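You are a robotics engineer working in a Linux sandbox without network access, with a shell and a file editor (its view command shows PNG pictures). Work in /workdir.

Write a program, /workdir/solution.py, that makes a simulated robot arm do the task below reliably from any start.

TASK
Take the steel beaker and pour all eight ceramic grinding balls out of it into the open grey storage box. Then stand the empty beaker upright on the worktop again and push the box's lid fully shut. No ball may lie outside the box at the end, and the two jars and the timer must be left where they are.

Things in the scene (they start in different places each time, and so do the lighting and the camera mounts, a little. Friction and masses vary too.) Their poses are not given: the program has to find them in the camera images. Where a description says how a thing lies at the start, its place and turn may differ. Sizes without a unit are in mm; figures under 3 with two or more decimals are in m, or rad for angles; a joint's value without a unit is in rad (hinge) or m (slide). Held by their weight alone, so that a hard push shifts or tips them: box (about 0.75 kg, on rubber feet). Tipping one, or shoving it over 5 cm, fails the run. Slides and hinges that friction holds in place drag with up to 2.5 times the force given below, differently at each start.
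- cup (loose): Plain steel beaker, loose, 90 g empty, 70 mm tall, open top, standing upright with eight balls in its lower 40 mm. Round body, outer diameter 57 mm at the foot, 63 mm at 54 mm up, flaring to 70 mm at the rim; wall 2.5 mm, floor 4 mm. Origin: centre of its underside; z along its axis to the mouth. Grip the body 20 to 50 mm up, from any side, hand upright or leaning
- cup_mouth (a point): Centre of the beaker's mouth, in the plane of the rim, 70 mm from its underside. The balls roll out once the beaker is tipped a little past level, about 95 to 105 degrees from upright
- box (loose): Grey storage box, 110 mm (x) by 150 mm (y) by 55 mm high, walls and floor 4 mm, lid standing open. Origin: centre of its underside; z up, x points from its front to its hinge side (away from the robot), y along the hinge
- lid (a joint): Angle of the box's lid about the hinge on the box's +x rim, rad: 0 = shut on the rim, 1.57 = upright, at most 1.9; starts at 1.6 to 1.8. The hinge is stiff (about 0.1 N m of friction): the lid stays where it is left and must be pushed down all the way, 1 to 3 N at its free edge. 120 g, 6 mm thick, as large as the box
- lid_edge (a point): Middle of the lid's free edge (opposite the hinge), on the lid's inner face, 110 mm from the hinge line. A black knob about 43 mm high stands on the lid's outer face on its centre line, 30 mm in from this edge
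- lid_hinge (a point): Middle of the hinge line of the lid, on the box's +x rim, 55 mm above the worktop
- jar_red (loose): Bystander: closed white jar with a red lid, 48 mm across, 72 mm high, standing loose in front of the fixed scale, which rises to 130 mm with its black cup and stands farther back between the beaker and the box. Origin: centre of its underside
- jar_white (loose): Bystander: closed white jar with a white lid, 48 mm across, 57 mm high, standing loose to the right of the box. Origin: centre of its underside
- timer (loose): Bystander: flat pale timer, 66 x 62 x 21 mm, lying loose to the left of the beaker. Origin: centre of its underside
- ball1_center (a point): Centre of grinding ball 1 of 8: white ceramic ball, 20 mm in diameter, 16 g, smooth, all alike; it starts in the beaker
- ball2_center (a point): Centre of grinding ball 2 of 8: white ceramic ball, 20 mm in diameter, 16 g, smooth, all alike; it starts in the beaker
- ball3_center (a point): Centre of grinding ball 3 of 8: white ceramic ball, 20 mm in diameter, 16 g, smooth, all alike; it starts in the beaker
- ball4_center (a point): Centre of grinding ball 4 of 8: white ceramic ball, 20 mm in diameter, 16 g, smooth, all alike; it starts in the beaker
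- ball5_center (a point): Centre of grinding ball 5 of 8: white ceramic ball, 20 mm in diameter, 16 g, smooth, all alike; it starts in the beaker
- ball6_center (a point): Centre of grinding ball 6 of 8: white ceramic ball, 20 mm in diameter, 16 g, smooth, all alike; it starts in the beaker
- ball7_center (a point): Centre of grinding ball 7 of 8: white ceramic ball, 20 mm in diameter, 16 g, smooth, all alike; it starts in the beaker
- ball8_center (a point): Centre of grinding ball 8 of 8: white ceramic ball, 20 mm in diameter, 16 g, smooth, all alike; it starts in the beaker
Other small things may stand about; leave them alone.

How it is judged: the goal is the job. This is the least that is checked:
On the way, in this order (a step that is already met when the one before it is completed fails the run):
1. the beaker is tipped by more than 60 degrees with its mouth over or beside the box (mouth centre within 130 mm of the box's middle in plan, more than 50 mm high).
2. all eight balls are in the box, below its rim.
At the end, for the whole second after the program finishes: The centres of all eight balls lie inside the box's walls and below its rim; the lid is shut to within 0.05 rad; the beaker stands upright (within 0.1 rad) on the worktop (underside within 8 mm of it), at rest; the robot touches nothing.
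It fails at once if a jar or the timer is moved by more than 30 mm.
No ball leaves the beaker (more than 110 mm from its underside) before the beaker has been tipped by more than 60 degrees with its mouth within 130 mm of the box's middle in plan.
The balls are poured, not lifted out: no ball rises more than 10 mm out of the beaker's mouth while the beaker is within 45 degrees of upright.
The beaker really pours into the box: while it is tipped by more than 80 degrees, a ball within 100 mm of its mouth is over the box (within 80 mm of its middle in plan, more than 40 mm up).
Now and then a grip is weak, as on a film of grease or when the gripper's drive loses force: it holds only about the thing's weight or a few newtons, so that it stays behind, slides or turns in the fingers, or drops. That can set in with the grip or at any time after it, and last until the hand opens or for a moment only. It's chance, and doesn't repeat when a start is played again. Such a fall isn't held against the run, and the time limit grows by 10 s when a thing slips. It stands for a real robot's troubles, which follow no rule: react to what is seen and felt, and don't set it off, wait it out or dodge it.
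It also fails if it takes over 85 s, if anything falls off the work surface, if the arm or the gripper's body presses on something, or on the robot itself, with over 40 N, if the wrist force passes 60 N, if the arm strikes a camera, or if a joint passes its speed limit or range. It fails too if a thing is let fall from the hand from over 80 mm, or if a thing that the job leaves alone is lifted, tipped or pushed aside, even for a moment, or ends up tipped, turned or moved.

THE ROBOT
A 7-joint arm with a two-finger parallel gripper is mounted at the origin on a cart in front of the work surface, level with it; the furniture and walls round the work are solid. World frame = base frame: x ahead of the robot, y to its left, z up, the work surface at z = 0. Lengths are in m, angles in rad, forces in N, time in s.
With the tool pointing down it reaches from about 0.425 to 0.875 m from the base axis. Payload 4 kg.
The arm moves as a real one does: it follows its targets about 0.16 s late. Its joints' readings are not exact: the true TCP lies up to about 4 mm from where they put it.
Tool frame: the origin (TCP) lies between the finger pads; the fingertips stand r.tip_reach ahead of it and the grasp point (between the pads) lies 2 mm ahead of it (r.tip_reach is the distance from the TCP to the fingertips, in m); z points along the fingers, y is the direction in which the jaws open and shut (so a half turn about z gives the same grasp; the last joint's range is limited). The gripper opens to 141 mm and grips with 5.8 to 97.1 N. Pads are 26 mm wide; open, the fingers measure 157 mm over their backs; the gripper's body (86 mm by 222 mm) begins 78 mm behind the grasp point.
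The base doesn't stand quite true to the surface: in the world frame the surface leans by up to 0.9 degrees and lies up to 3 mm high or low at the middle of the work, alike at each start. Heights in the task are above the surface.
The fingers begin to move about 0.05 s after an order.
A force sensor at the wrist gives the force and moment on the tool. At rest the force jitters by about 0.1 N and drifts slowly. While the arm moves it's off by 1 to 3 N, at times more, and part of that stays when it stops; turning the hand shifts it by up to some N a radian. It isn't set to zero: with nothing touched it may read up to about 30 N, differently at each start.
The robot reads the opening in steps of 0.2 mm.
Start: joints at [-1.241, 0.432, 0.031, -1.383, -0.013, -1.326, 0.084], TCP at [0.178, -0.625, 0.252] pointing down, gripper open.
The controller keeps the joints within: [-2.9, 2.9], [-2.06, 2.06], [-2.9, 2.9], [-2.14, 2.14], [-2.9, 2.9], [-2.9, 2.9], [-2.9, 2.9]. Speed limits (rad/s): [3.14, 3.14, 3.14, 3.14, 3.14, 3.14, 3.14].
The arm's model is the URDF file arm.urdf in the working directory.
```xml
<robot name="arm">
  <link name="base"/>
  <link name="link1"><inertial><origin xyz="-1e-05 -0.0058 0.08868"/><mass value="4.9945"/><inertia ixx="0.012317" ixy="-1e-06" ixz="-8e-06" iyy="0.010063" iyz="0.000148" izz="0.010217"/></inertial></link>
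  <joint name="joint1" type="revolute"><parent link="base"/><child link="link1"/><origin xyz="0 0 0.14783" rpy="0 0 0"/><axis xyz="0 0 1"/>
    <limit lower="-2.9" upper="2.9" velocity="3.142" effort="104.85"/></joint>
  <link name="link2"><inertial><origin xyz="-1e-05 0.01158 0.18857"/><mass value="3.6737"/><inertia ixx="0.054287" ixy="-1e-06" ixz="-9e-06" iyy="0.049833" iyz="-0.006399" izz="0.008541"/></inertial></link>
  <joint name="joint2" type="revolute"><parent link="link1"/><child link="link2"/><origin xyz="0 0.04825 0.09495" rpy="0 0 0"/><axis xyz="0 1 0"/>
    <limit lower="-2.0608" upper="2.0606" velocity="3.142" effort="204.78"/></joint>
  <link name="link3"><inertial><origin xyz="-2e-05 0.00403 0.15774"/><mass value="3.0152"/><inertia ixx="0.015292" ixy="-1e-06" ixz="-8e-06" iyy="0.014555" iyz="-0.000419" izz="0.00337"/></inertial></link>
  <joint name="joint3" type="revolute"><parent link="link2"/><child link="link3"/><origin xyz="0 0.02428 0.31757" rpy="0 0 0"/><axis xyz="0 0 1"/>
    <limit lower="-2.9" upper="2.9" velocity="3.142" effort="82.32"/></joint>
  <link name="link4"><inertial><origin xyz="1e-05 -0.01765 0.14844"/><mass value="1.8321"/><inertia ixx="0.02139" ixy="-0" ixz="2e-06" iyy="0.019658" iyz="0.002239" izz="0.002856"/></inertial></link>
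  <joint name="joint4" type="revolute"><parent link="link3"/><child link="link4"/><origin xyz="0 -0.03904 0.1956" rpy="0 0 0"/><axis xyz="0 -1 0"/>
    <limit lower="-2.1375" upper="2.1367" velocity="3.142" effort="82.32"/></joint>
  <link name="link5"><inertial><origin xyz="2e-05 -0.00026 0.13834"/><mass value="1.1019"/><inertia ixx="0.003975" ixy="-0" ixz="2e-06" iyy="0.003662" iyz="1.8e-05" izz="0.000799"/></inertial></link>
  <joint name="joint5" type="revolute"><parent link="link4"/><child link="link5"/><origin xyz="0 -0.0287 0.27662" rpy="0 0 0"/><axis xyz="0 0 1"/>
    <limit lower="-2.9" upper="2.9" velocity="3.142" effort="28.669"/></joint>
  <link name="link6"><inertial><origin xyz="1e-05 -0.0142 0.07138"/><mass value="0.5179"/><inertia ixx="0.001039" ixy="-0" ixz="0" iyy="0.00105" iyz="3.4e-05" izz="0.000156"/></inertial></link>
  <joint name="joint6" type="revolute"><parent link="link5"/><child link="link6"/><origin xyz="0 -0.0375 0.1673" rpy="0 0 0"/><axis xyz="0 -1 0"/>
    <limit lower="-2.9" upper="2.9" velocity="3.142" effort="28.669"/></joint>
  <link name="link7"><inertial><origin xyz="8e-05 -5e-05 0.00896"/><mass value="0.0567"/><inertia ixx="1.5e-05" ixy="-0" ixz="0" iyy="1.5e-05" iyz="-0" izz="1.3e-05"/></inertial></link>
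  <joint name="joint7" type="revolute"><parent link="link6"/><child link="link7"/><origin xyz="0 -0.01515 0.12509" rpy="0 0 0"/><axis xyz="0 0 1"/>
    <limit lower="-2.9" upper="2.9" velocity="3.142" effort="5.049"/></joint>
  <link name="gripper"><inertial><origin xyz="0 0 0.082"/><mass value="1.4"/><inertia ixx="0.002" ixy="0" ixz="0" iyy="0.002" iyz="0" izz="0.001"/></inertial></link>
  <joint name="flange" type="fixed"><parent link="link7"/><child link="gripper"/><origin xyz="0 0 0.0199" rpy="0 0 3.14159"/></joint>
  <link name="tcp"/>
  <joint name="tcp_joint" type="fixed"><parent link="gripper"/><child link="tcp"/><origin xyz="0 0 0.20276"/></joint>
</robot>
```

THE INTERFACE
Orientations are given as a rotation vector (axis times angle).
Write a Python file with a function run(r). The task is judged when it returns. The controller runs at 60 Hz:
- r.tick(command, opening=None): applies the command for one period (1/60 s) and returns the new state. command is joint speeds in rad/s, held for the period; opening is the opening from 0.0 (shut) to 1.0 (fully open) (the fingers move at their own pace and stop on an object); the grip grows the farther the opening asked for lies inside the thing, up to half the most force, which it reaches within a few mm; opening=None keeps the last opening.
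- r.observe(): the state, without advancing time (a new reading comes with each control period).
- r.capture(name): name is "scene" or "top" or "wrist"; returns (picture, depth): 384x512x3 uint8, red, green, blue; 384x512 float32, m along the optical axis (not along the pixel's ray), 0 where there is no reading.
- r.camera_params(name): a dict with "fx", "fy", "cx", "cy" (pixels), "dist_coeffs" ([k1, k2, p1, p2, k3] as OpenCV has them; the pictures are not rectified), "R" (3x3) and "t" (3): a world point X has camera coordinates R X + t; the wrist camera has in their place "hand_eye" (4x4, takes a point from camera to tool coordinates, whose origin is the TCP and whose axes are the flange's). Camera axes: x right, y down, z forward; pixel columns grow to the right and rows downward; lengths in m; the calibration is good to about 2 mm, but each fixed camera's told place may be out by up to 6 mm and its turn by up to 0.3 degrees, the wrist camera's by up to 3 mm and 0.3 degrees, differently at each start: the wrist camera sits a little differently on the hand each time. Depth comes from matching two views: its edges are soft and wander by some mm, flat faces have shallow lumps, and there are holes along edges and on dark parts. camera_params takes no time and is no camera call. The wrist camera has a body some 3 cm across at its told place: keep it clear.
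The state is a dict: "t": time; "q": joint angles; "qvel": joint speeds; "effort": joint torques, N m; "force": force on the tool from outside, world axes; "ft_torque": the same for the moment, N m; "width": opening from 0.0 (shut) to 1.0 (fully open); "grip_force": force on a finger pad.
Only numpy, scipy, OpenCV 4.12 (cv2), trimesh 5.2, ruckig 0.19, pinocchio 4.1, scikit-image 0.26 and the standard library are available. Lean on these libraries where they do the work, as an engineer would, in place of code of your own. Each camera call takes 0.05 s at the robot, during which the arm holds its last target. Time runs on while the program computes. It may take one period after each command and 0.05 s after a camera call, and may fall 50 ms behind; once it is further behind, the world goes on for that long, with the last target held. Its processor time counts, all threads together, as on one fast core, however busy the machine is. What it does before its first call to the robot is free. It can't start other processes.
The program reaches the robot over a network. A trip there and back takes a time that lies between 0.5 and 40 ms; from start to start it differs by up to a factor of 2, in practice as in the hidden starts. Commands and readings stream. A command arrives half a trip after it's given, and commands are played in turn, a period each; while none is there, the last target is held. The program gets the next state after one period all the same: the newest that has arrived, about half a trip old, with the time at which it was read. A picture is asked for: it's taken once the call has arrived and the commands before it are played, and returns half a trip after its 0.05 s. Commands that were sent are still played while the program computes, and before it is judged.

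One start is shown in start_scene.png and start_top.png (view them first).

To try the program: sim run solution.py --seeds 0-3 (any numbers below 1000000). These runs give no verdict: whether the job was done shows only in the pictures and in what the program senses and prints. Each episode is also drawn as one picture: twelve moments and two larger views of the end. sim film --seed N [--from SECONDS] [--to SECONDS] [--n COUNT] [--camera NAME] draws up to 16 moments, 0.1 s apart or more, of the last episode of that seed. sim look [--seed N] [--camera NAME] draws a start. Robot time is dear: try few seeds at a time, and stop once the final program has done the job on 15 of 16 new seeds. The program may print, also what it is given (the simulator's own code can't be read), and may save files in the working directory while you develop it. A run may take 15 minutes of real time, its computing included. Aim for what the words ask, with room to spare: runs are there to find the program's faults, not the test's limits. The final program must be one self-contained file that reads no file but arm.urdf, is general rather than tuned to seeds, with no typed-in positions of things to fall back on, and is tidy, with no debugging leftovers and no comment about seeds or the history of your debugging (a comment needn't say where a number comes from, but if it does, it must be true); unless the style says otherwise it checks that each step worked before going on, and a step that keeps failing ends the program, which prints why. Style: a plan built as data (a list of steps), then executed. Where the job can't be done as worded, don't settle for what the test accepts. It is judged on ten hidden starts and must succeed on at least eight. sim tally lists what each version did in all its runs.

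View /workdir/start_scene.png

View /workdir/start_top.png

```bash
cd /workdir; ls -la; cat arm.urdf | head -50; sim --help; nproc; which python python3; python3 -c "import matplotlib; print(matplotlib.__version__)"
```

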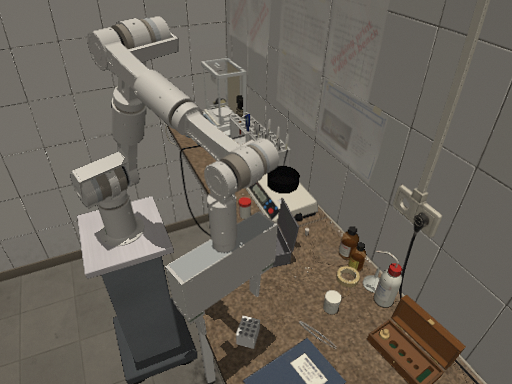

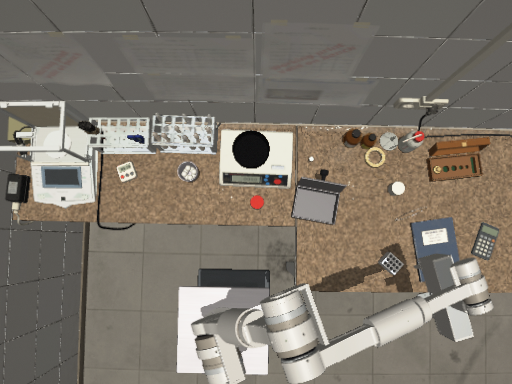

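```text
total 580
drwxr-xr-x  3 agent agent   4096 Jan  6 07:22 .
drwxr-xr-x 23 root  root    4096 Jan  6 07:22 ..
-rw-r--r--  1 agent agent   3473 Jan  1  1970 arm.urdf
drwxr-xr-x  2 agent agent   4096 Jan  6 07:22 pics
-rw-r--r--  1 agent agent 297108 Jan  1  1970 start_scene.png
-rw-r--r--  1 agent agent 274888 Jan  1  1970 start_top.png
<robot name="arm">
  <link name="base"/>
  <link name="link1"><inertial><origin xyz="-1e-05 -0.0058 0.08868"/><mass value="4.9945"/><inertia ixx="0.012317" ixy="-1e-06" ixz="-8e-06" iyy="0.010063" iyz="0.000148" izz="0.010217"/></inertial></link>
  <joint name="joint1" type="revolute"><parent link="base"/><child link="link1"/><origin xyz="0 0 0.14783" rpy="0 0 0"/><axis xyz="0 0 1"/>
    <limit lower="-2.9" upper="2.9" velocity="3.142" effort="104.85"/></joint>
  <link name="link2"><inertial><origin xyz="-1e-05 0.01158 0.18857"/><mass value="3.6737"/><inertia ixx="0.054287" ixy="-1e-06" ixz="-9e-06" iyy="0.049833" iyz="-0.006399" izz="0.008541"/></inertial></link>
  <joint name="joint2" type="revolute"><parent link="link1"/><child link="link2"/><origin xyz="0 0.04825 0.09495" rpy="0 0 0"/><axis xyz="0 1 0"/>
    <limit lower="-2.0608" upper="2.0606" velocity="3.142" effort="204.78"/></joint>
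  <link name="link3"><inertial><origin xyz="-2e-05 0.00403 0.15774"/><mass value="3.0152"/><inertia ixx="0.015292" ixy="-1e-06" ixz="-8e-06" iyy="0.014555" iyz="-0.000419" izz="0.00337"/></inertial></link>
  <joint name="joint3" type="revolute"><parent link="link2"/><child link="link3"/><origin xyz="0 0.02428 0.31757" rpy="0 0 0"/><axis xyz="0 0 1"/>
    <limit lower="-2.9" upper="2.9" velocity="3.142" effort="82.32"/></joint>
  <link name="link4"><inertial><origin xyz="1e-05 -0.01765 0.14844"/><mass value="1.8321"/><inertia ixx="0.02139" ixy="-0" ixz="2e-06" iyy="0.019658" iyz="0.002239" izz="0.002856"/></inertial></link>
  <joint name="joint4" type="revolute"><parent link="link3"/><child link="link4"/><origin xyz="0 -0.03904 0.1956" rpy="0 0 0"/><axis xyz="0 -1 0"/>
    <limit lower="-2.1375" upper="2.1367" velocity="3.142" effort="82.32"/></joint>
  <link name="link5"><inertial><origin xyz="2e-05 -0.00026 0.13834"/><mass value="1.1019"/><inertia ixx="0.003975" ixy="-0" ixz="2e-06" iyy="0.003662" iyz="1.8e-05" izz="0.000799"/></inertial></link>
  <joint name="joint5" type="revolute"><parent link="link4"/><child link="link5"/><origin xyz="0 -0.0287 0.27662" rpy="0 0 0"/><axis xyz="0 0 1"/>
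    <limit lower="-2.9" upper="2.9" velocity="3.142" effort="28.669"/></joint>
  <link name="link6"><inertial><origin xyz="1e-05 -0.0142 0.07138"/><mass value="0.5179"/><inertia ixx="0.001039" ixy="-0" ixz="0" iyy="0.00105" iyz="3.4e-05" izz="0.000156"/></inertial></link>
  <joint name="joint6" type="revolute"><parent link="link5"/><child link="link6"/><origin xyz="0 -0.0375 0.1673" rpy="0 0 0"/><axis xyz="0 -1 0"/>
    <limit lower="-2.9" upper="2.9" velocity="3.142" effort="28.669"/></joint>
  <link name="link7"><inertial><origin xyz="8e-05 -5e-05 0.00896"/><mass value="0.0567"/><inertia ixx="1.5e-05" ixy="-0" ixz="0" iyy="1.5e-05" iyz="-0" izz="1.3e-05"/></inertial></link>
  <joint name="joint7" type="revolute"><parent link="link6"/><child link="link7"/><origin xyz="0 -0.01515 0.12509" rpy="0 0 0"/><axis xyz="0 0 1"/>
    <limit lower="-2.9" upper="2.9" velocity="3.142" effort="5.049"/></joint>
  <link name="gripper"><inertial><origin xyz="0 0 0.082"/><mass value="1.4"/><inertia ixx="0.002" ixy="0" ixz="0" iyy="0.002" iyz="0" izz="0.001"/></inertial></link>
  <joint name="flange" type="fixed"><parent link="link7"/><child link="gripper"/><origin xyz="0 0 0.0199" rpy="0 0 3.14159"/></joint>
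  <link name="tcp"/>
  <joint name="tcp_joint" type="fixed"><parent link="gripper"/><child link="tcp"/><origin xyz="0 0 0.20276"/></joint>
</robot>usage: sim [-h] {run,look,film,tally} ...

positional arguments:
  {run,look,film,tally}

options:
  -h, --help            show this help message and exit
4
/bin/python
/bin/python3
Traceback (most recent call last):
  File "<string>", line 1, in <module>
    import matplotlib; print(matplotlib.__version__)
    ^^^^^^^^^^^^^^^^^
ModuleNotFoundError: No module named 'matplotlib'
```

```bash
cd /workdir; sim run --help; sim look --help; sim film --help; ls pics; 
mkdir -p d; cat > probe.py <<'E'
import numpy as np, pickle, time, os
def run(r):
    out={}
    print(r.tip_reach, [a for a in dir(r) if not a.startswith('_')])
    s=r.observe(); print(s)
    for n in ['scene','top','wrist']:
        out[n]=(r.capture(n), r.camera_params(n)); print(n,out[n][1])
    out['s']=s
    i=0
    while os.path.exists(f'd/p{i}.pkl'): i+=1
    pickle.dump(out,open(f'd/p{i}.pkl','wb'))
E
sim run probe.py --seeds 0-3; ls d pics
```

```text
usage: sim run [-h] [--seeds SEEDS] [--film] program

positional arguments:
  program

options:
  -h, --help     show this help message and exit
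  --seeds SEEDS
  --film
usage: sim look [-h] [--seed SEED] [--camera CAMERA]

options:
  -h, --help       show this help message and exit
  --seed SEED
  --camera CAMERA
usage: sim film [-h] [--seed SEED] [--from START] [--to STOP] [--n N]
                [--camera CAMERA]

options:
  -h, --help       show this help message and exit
  --seed SEED
  --from START
  --to STOP
  --n N
  --camera CAMERA
seed 0: ran (1.46 s)
  peaks (forces smoothed over 0.04 s; joint_speed as a share of its limit): {'wrist_N': 0.03, 'joint_speed': 0.0}
  printed:
    0.014 ['IKError', 'camera_params', 'capture', 'observe', 'tick', 'tip_reach']
    {'t': 0.0, 'q': array([-1.24424293,  0.43250944,  0.03428384, -1.38340354, -0.01330849,
           -1.32748486,  0.08530763]), 'qvel': array([-0.00015149, -0.00078334, -0.00049209,  0.00040028,  0.00049646,
            0.0005257 ,  0.00020812]), 'effort': array([-3.40402289e-02, -4.41723141e+01, -1.80115607e+00,  1.88441828e+01,
           -1.57885484e+00, -9.86988853e-02,  1.22137362e-02]), 'force': array([ 2.8613207 ,  5.20100076, -8.69263715]), 'ft_torque': array([ 0.17498231, -0.01366148,  0.04757238]), 'grip_force': 0.0, 'width': 1.0006831767719897}
    scene {'fx': 365.230905913496, 'fy': 365.230905913496, 'cx': 253.7484442980668, 'cy': 188.16518778337525, 'dist_coeffs': array([-0.08919351,  0.        ,  0.        ,  0.        ,  0.        ]), 'R': array([[ 0.90398367, -0.42638875, -0.03171999],
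           [-0.27831774, -0.53049383, -0.8006969 ],
           [ 0.32458089,  0.73264516, -0.59822931]]), 't': array([-0.46078621,  0.15578995,  1.33494468])}
    top {'fx': 475.7544582742344, 'fy': 475.7544582742344, 'cx': 256.5775688460137, 'cy': 189.211097552986, 'dist_coeffs': array([-0.08410736,  0.        ,  0.        ,  0.        ,  0.        ]), 'R': array([[ 0.00268676, -0.99999378,  0.00228639],
           [-0.99684044, -0.00285978, -0.07937862],
           [ 0.07938466, -0.00206589, -0.99684192]]), 't': array([-0.100893  ,  0.48751403,  1.64974579])}
    wrist {'fx': 355.1935907379947, 'fy': 355.1935907379947, 'cx': 248.01652712112164, 'cy': 193.43863741058203, 'dist_coeffs': array([-0.00726933,  0.        ,  0.        ,  0.        ,  0.        ]), 'hand_eye': array([[-6.71447971e-04, -9.75890669e-01, -2.18258908e-01,
             6.81186299e-02],
           [ 9.99999712e-01, -5.78041067e-04, -4.91814490e-04,
             3.86084053e-03],
           [ 3.53794560e-04, -2.18259175e-01,  9.75890776e-01,
            -1.83822066e-01],
           [ 0.00000000e+00,  0.00000000e+00,  0.00000000e+00,
             1.00000000e+00]])}
seed 1: ran (1.46 s)
  peaks (forces smoothed over 0.04 s; joint_speed as a share of its limit): {'wrist_N': 0.03, 'joint_speed': 0.0}
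  printed:
    0.014 ['IKError', 'camera_params', 'capture', 'observe', 'tick', 'tip_reach']
    {'t': 0.0, 'q': array([-1.24422237,  0.43252829,  0.03425516, -1.38342401, -0.01330268,
           -1.32743046,  0.08526698]), 'qvel': array([-6.07339914e-05, -5.52862470e-04,  6.91942974e-04,  9.37167530e-04,
            5.74365013e-04,  5.46229555e-05,  3.85917208e-04]), 'effort': array([-3.22788420e-02, -4.41592077e+01, -1.79485535e+00,  1.88597845e+01,
           -1.56717984e+00, -9.36651128e-02,  1.20085254e-02]), 'force': array([ 0.69205876, -5.171062  , -2.2472555 ]), 'ft_torque': array([ 0.01455023, -0.0118364 ,  0.01463866]), 'grip_force': 0.0, 'width': 1.0006831767719897}
    scene {'fx': 365.230905913496, 'fy': 365.230905913496, 'cx': 253.7484442980668, 'cy': 188.16518778337525, 'dist_coeffs': array([-0.08919351,  0.        ,  0.        ,  0.        ,  0.        ]), 'R': array([[ 0.90545771, -0.42437454, -0.00725143],
           [-0.25872319, -0.53831437, -0.80204735],
           [ 0.33646493,  0.72809607, -0.59721643]]), 't': array([-0.48769699,  0.1640895 ,  1.31143087])}
    top {'fx': 475.7544582742344, 'fy': 475.7544582742344, 'cx': 256.5775688460137, 'cy': 189.211097552986, 'dist_coeffs': array([-0.08410736,  0.        ,  0.        ,  0.        ,  0.        ]), 'R': array([[-0.0192575 , -0.99980377,  0.00464511],
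           [-0.99808748,  0.01895106, -0.05884083],
           [ 0.05874125, -0.00576935, -0.99825657]]), 't': array([-0.10772566,  0.45516632,  1.65459353])}
    wrist {'fx': 355.1935907379947, 'fy': 355.1935907379947, 'cx': 248.01652712112164, 'cy': 193.43863741058203, 'dist_coeffs': array([-0.00726933,  0.        ,  0.        ,  0.        ,  0.        ]), 'hand_eye': array([[-6.71447971e-04, -9.75890669e-01, -2.18258908e-01,
             6.81184021e-02],
           [ 9.99999712e-01, -5.78041067e-04, -4.91814490e-04,
             3.86405257e-03],
           [ 3.53794560e-04, -2.18259175e-01,  9.75890776e-01,
            -1.83818708e-01],
           [ 0.00000000e+00,  0.00000000e+00,  0.00000000e+00,
             1.00000000e+00]])}
seed 2: ran (1.46 s)
  peaks (forces smoothed over 0.04 s; joint_speed as a share of its limit): {'wrist_N': 0.03, 'joint_speed': 0.0}
  printed:
    0.014 ['IKError', 'camera_params', 'capture', 'observe', 'tick', 'tip_reach']
    {'t': 0.0, 'q': array([-1.24419468,  0.43252899,  0.03426839, -1.38340546, -0.01332506,
           -1.32741395,  0.08528068]), 'qvel': array([ 8.55986365e-04, -3.05248593e-04,  3.93797050e-04, -5.21579624e-05,
            4.97753331e-04, -2.62038363e-04,  1.94078417e-04]), 'effort': array([-3.42766732e-02, -4.41712379e+01, -1.81444388e+00,  1.88440398e+01,
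           -1.57526421e+00, -9.78093731e-02, -1.96289802e-03]), 'force': array([-0.21660187, -1.79554016, -7.51641703]), 'ft_torque': array([ 0.03598449, -0.11071499,  0.02403481]), 'grip_force': 0.0, 'width': 1.0006831767719897}
    scene {'fx': 365.230905913496, 'fy': 365.230905913496, 'cx': 253.7484442980668, 'cy': 188.16518778337525, 'dist_coeffs': array([-0.08919351,  0.        ,  0.        ,  0.        ,  0.        ]), 'R': array([[ 0.90970421, -0.41525551, -0.00105486],
           [-0.25116419, -0.54820131, -0.79774173],
           [ 0.33068837,  0.72597396, -0.60299835]]), 't': array([-0.47256639,  0.13860713,  1.33876778])}
    top {'fx': 475.7544582742344, 'fy': 475.7544582742344, 'cx': 256.5775688460137, 'cy': 189.211097552986, 'dist_coeffs': array([-0.08410736,  0.        ,  0.        ,  0.        ,  0.        ]), 'R': array([[-0.02939978, -0.99955914, -0.00414491],
           [-0.9965687 ,  0.0296323 , -0.07728361],
           [ 0.07737236,  0.00185856, -0.99700053]]), 't': array([-0.09711483,  0.47569331,  1.67662089])}
    wrist {'fx': 355.1935907379947, 'fy': 355.1935907379947, 'cx': 248.01652712112164, 'cy': 193.43863741058203, 'dist_coeffs': array([-0.00726933,  0.        ,  0.        ,  0.        ,  0.        ]), 'hand_eye': array([[-6.71447971e-04, -9.75890669e-01, -2.18258908e-01,
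             6.81240057e-02],
           [ 9.99999712e-01, -5.78041067e-04, -4.91814490e-04,
             3.86846944e-03],
           [ 3.53794560e-04, -2.18259175e-01,  9.75890776e-01,
            -1.83815368e-01],
           [ 0.00000000e+00,  0.00000000e+00,  0.00000000e+00,
             1.00000000e+00]])}
seed 3: ran (1.46 s)
  peaks (forces smoothed over 0.04 s; joint_speed as a share of its limit): {'wrist_N': 0.03, 'joint_speed': 0.0}
  printed:
    0.014 ['IKError', 'camera_params', 'capture', 'observe', 'tick', 'tip_reach']
    {'t': 0.0, 'q': array([-1.24421463,  0.43252529,  0.03424784, -1.38340779, -0.013275  ,
           -1.32744129,  0.08528717]), 'qvel': array([ 5.32039135e-04, -1.82764818e-04, -1.00592595e-04,  9.23384115e-05,
            1.97082487e-04, -7.94060877e-04,  1.13146756e-04]), 'effort': array([-2.09702699e-02, -4.41656410e+01, -1.80760118e+00,  1.88320704e+01,
           -1.57560495e+00, -9.02020948e-02,  1.47438853e-02]), 'force': array([2.51959751, 0.13551858, 0.51978458]), 'ft_torque': array([-0.00487834, -0.03573959,  0.01593411]), 'grip_force': 0.0, 'width': 1.0006831767719897}
    scene {'fx': 365.230905913496, 'fy': 365.230905913496, 'cx': 253.7484442980668, 'cy': 188.16518778337525, 'dist_coeffs': array([-0.08919351,  0.        ,  0.        ,  0.        ,  0.        ]), 'R': array([[ 0.91978784, -0.39207087,  0.01645486],
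           [-0.22222877, -0.55498631, -0.8016262 ],
           [ 0.32342651,  0.73366929, -0.59759909]]), 't': array([-0.46783016,  0.14609669,  1.3332179 ])}
    top {'fx': 475.7544582742344, 'fy': 475.7544582742344, 'cx': 256.5775688460137, 'cy': 189.211097552986, 'dist_coeffs': array([-0.08410736,  0.        ,  0.        ,  0.        ,  0.        ]), 'R': array([[-1.25067775e-02, -9.99920647e-01, -1.50996035e-03],
           [-9.97799189e-01,  1.25785554e-02, -6.51042149e-02],
           [ 6.51180418e-02,  6.92393284e-04, -9.97877328e-01]]), 't': array([-0.10767318,  0.4682156 ,  1.67601174])}
    wrist {'fx': 355.1935907379947, 'fy': 355.1935907379947, 'cx': 248.01652712112164, 'cy': 193.43863741058203, 'dist_coeffs': array([-0.00726933,  0.        ,  0.        ,  0.        ,  0.        ]), 'hand_eye': array([[-6.71447971e-04, -9.75890669e-01, -2.18258908e-01,
             6.81196556e-02],
           [ 9.99999712e-01, -5.78041067e-04, -4.91814490e-04,
             3.86307587e-03],
           [ 3.53794560e-04, -2.18259175e-01,  9.75890776e-01,
            -1.83819995e-01],
           [ 0.00000000e+00,  0.00000000e+00,  0.00000000e+00,
             1.00000000e+00]])}
4 run
d:
p0.pkl
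p1.pkl
p2.pkl
p3.pkl

pics:
```

```bash
cd /workdir; cat > lib.py <<'E'
import numpy as np, cv2, pickle
def cloud(img,dep,p,T=None):
    K=np.array([[p['fx'],0,p['cx']],[0,p['fy'],p['cy']],[0,0,1]])
    v,u=np.mgrid[:384,:512]
    n=cv2.undistortPoints(np.stack([u,v],-1).reshape(-1,1,2).astype(np.float64),K,np.array(p['dist_coeffs'])).reshape(384,512,2)
    X=np.dstack([n,np.ones((384,512))])*dep[...,None]
    if T is None: W=(X-p['t'])@p['R']
    else:
        M=T@p['hand_eye']; W=X@M[:3,:3].T+M[:3,3]
    W[dep==0]=np.nan
    return W
def hcol(z,lo=-0.01,hi=0.2):
    c=cv2.applyColorMap(np.clip((np.nan_to_num(z,nan=lo)-lo)/(hi-lo)*255,0,255).astype(np.uint8),cv2.COLORMAP_TURBO); c[np.isnan(z)]=0; return c
E
cat > v.py <<'E'
from lib import *
rows=[]
for i in range(4):
    o=pickle.load(open(f'd/p{i}.pkl','rb'))
    (im,d),p=o['top']; W=cloud(im,d,p)
    a=np.hstack([im[110:260,90:430,::-1],hcol(W[...,2])[110:260,90:430]])
    rows.append(cv2.resize(a,None,fx=2.5,fy=2.5,interpolation=cv2.INTER_CUBIC))
    if i==0:
        for uv in [(188,172),(257,202),(315,205),(250,150),(398,188),(126,172),(200,215),(200,225),(340,130),(220,185),(292,185),(180,152)]: print(uv,W[uv[1],uv[0]])
    print(-p['R'].T@p['t'], -o['scene'][1]['R'].T@o['scene'][1]['t'])
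cv2.imwrite('d/a.png',np.vstack(rows))
E
python v.py; sim look --seed 1 --camera scene; sim look --seed 1 --camera wrist
```

View /workdir/d/a.png

```text
(188, 172) [0.51938176 0.12525127 0.00210711]
(257, 202) [ 0.4088011  -0.11714981 -0.00678388]
(315, 205) [ 0.39405628 -0.32220981 -0.0023269 ]
(250, 150) [ 0.58316217 -0.09629324  0.07519746]
(398, 188) [ 0.44868411 -0.62162997 -0.0019445 ]
(126, 172) [ 0.52440629  0.34827268 -0.00354619]
(200, 215) [nan nan nan]
(200, 225) [ 0.31988826  0.17775545 -0.80856994]
(340, 130) [ 0.65992593 -0.4185926   0.00245969]
(220, 185) [ 0.47192148  0.01333858 -0.01037407]
(292, 185) [ 0.46518236 -0.24069884  0.01800859]
(180, 152) [0.59128217 0.15304532 0.00244617]
[ 0.35502838 -0.10678447  1.67899162] [ 0.04279227 -1.07348211  0.91127911]
[ 0.34148179 -0.11428401  1.70795269] [ 0.02199385 -1.09216173  0.91734896]
[ 0.35528026 -0.09609     1.68346463] [ 0.02660478 -1.09186921  0.90872743]
[ 0.3566999  -0.11471457  1.70277435] [ 0.03157337 -1.08048194  0.92154282]
picture: /workdir/pics/look_1.png
picture: /workdir/pics/look_2.png
```

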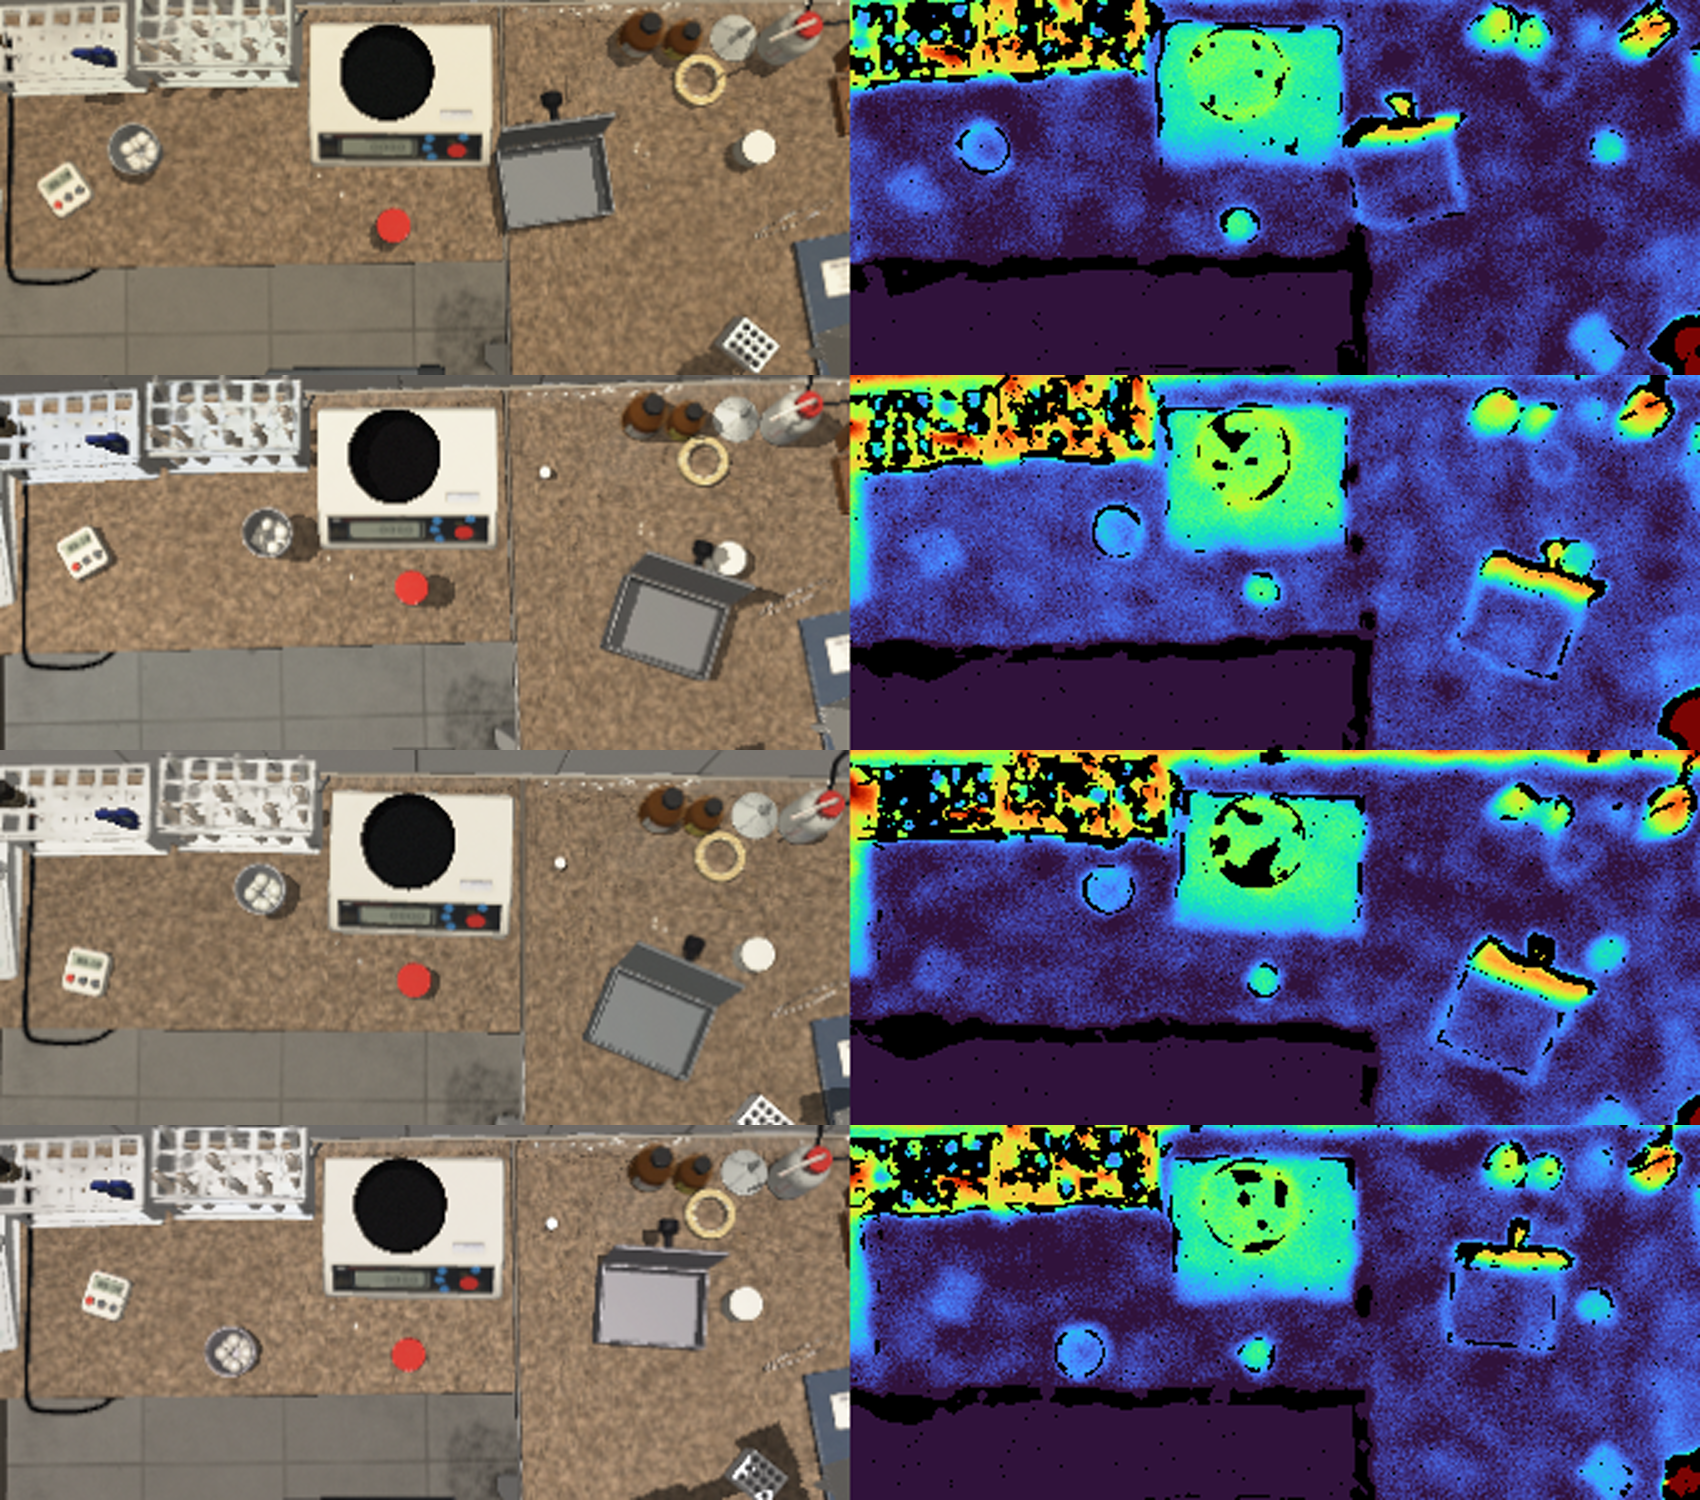

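```bash
cd /workdir; for s in $(seq 4 23); do sim look --seed $s --camera top; done | tail -3; python -c "
import cv2,numpy as np
ims=[cv2.imread(f'pics/look_{i}.png') for i in range(3,23)]
print(ims[0].shape)
h,w=ims[0].shape[:2];k=w/512
ims=[cv2.resize(i[int(110*k):int(280*k),int(90*k):int(450*k)],(540,255),interpolation=cv2.INTER_CUBIC) for i in ims]
cv2.imwrite('d/a.png',np.vstack([np.hstack(ims[i:i+4]) for i in range(0,20,4)]))
cv2.imwrite('d/b.png',np.hstack([cv2.imread(f'pics/look_{i}.png') for i in (1,2)]))
"
```

View /workdir/d/a.png

View /workdir/d/b.png

```text
picture: /workdir/pics/look_20.png
picture: /workdir/pics/look_21.png
picture: /workdir/pics/look_22.png
(384, 512, 3)
```

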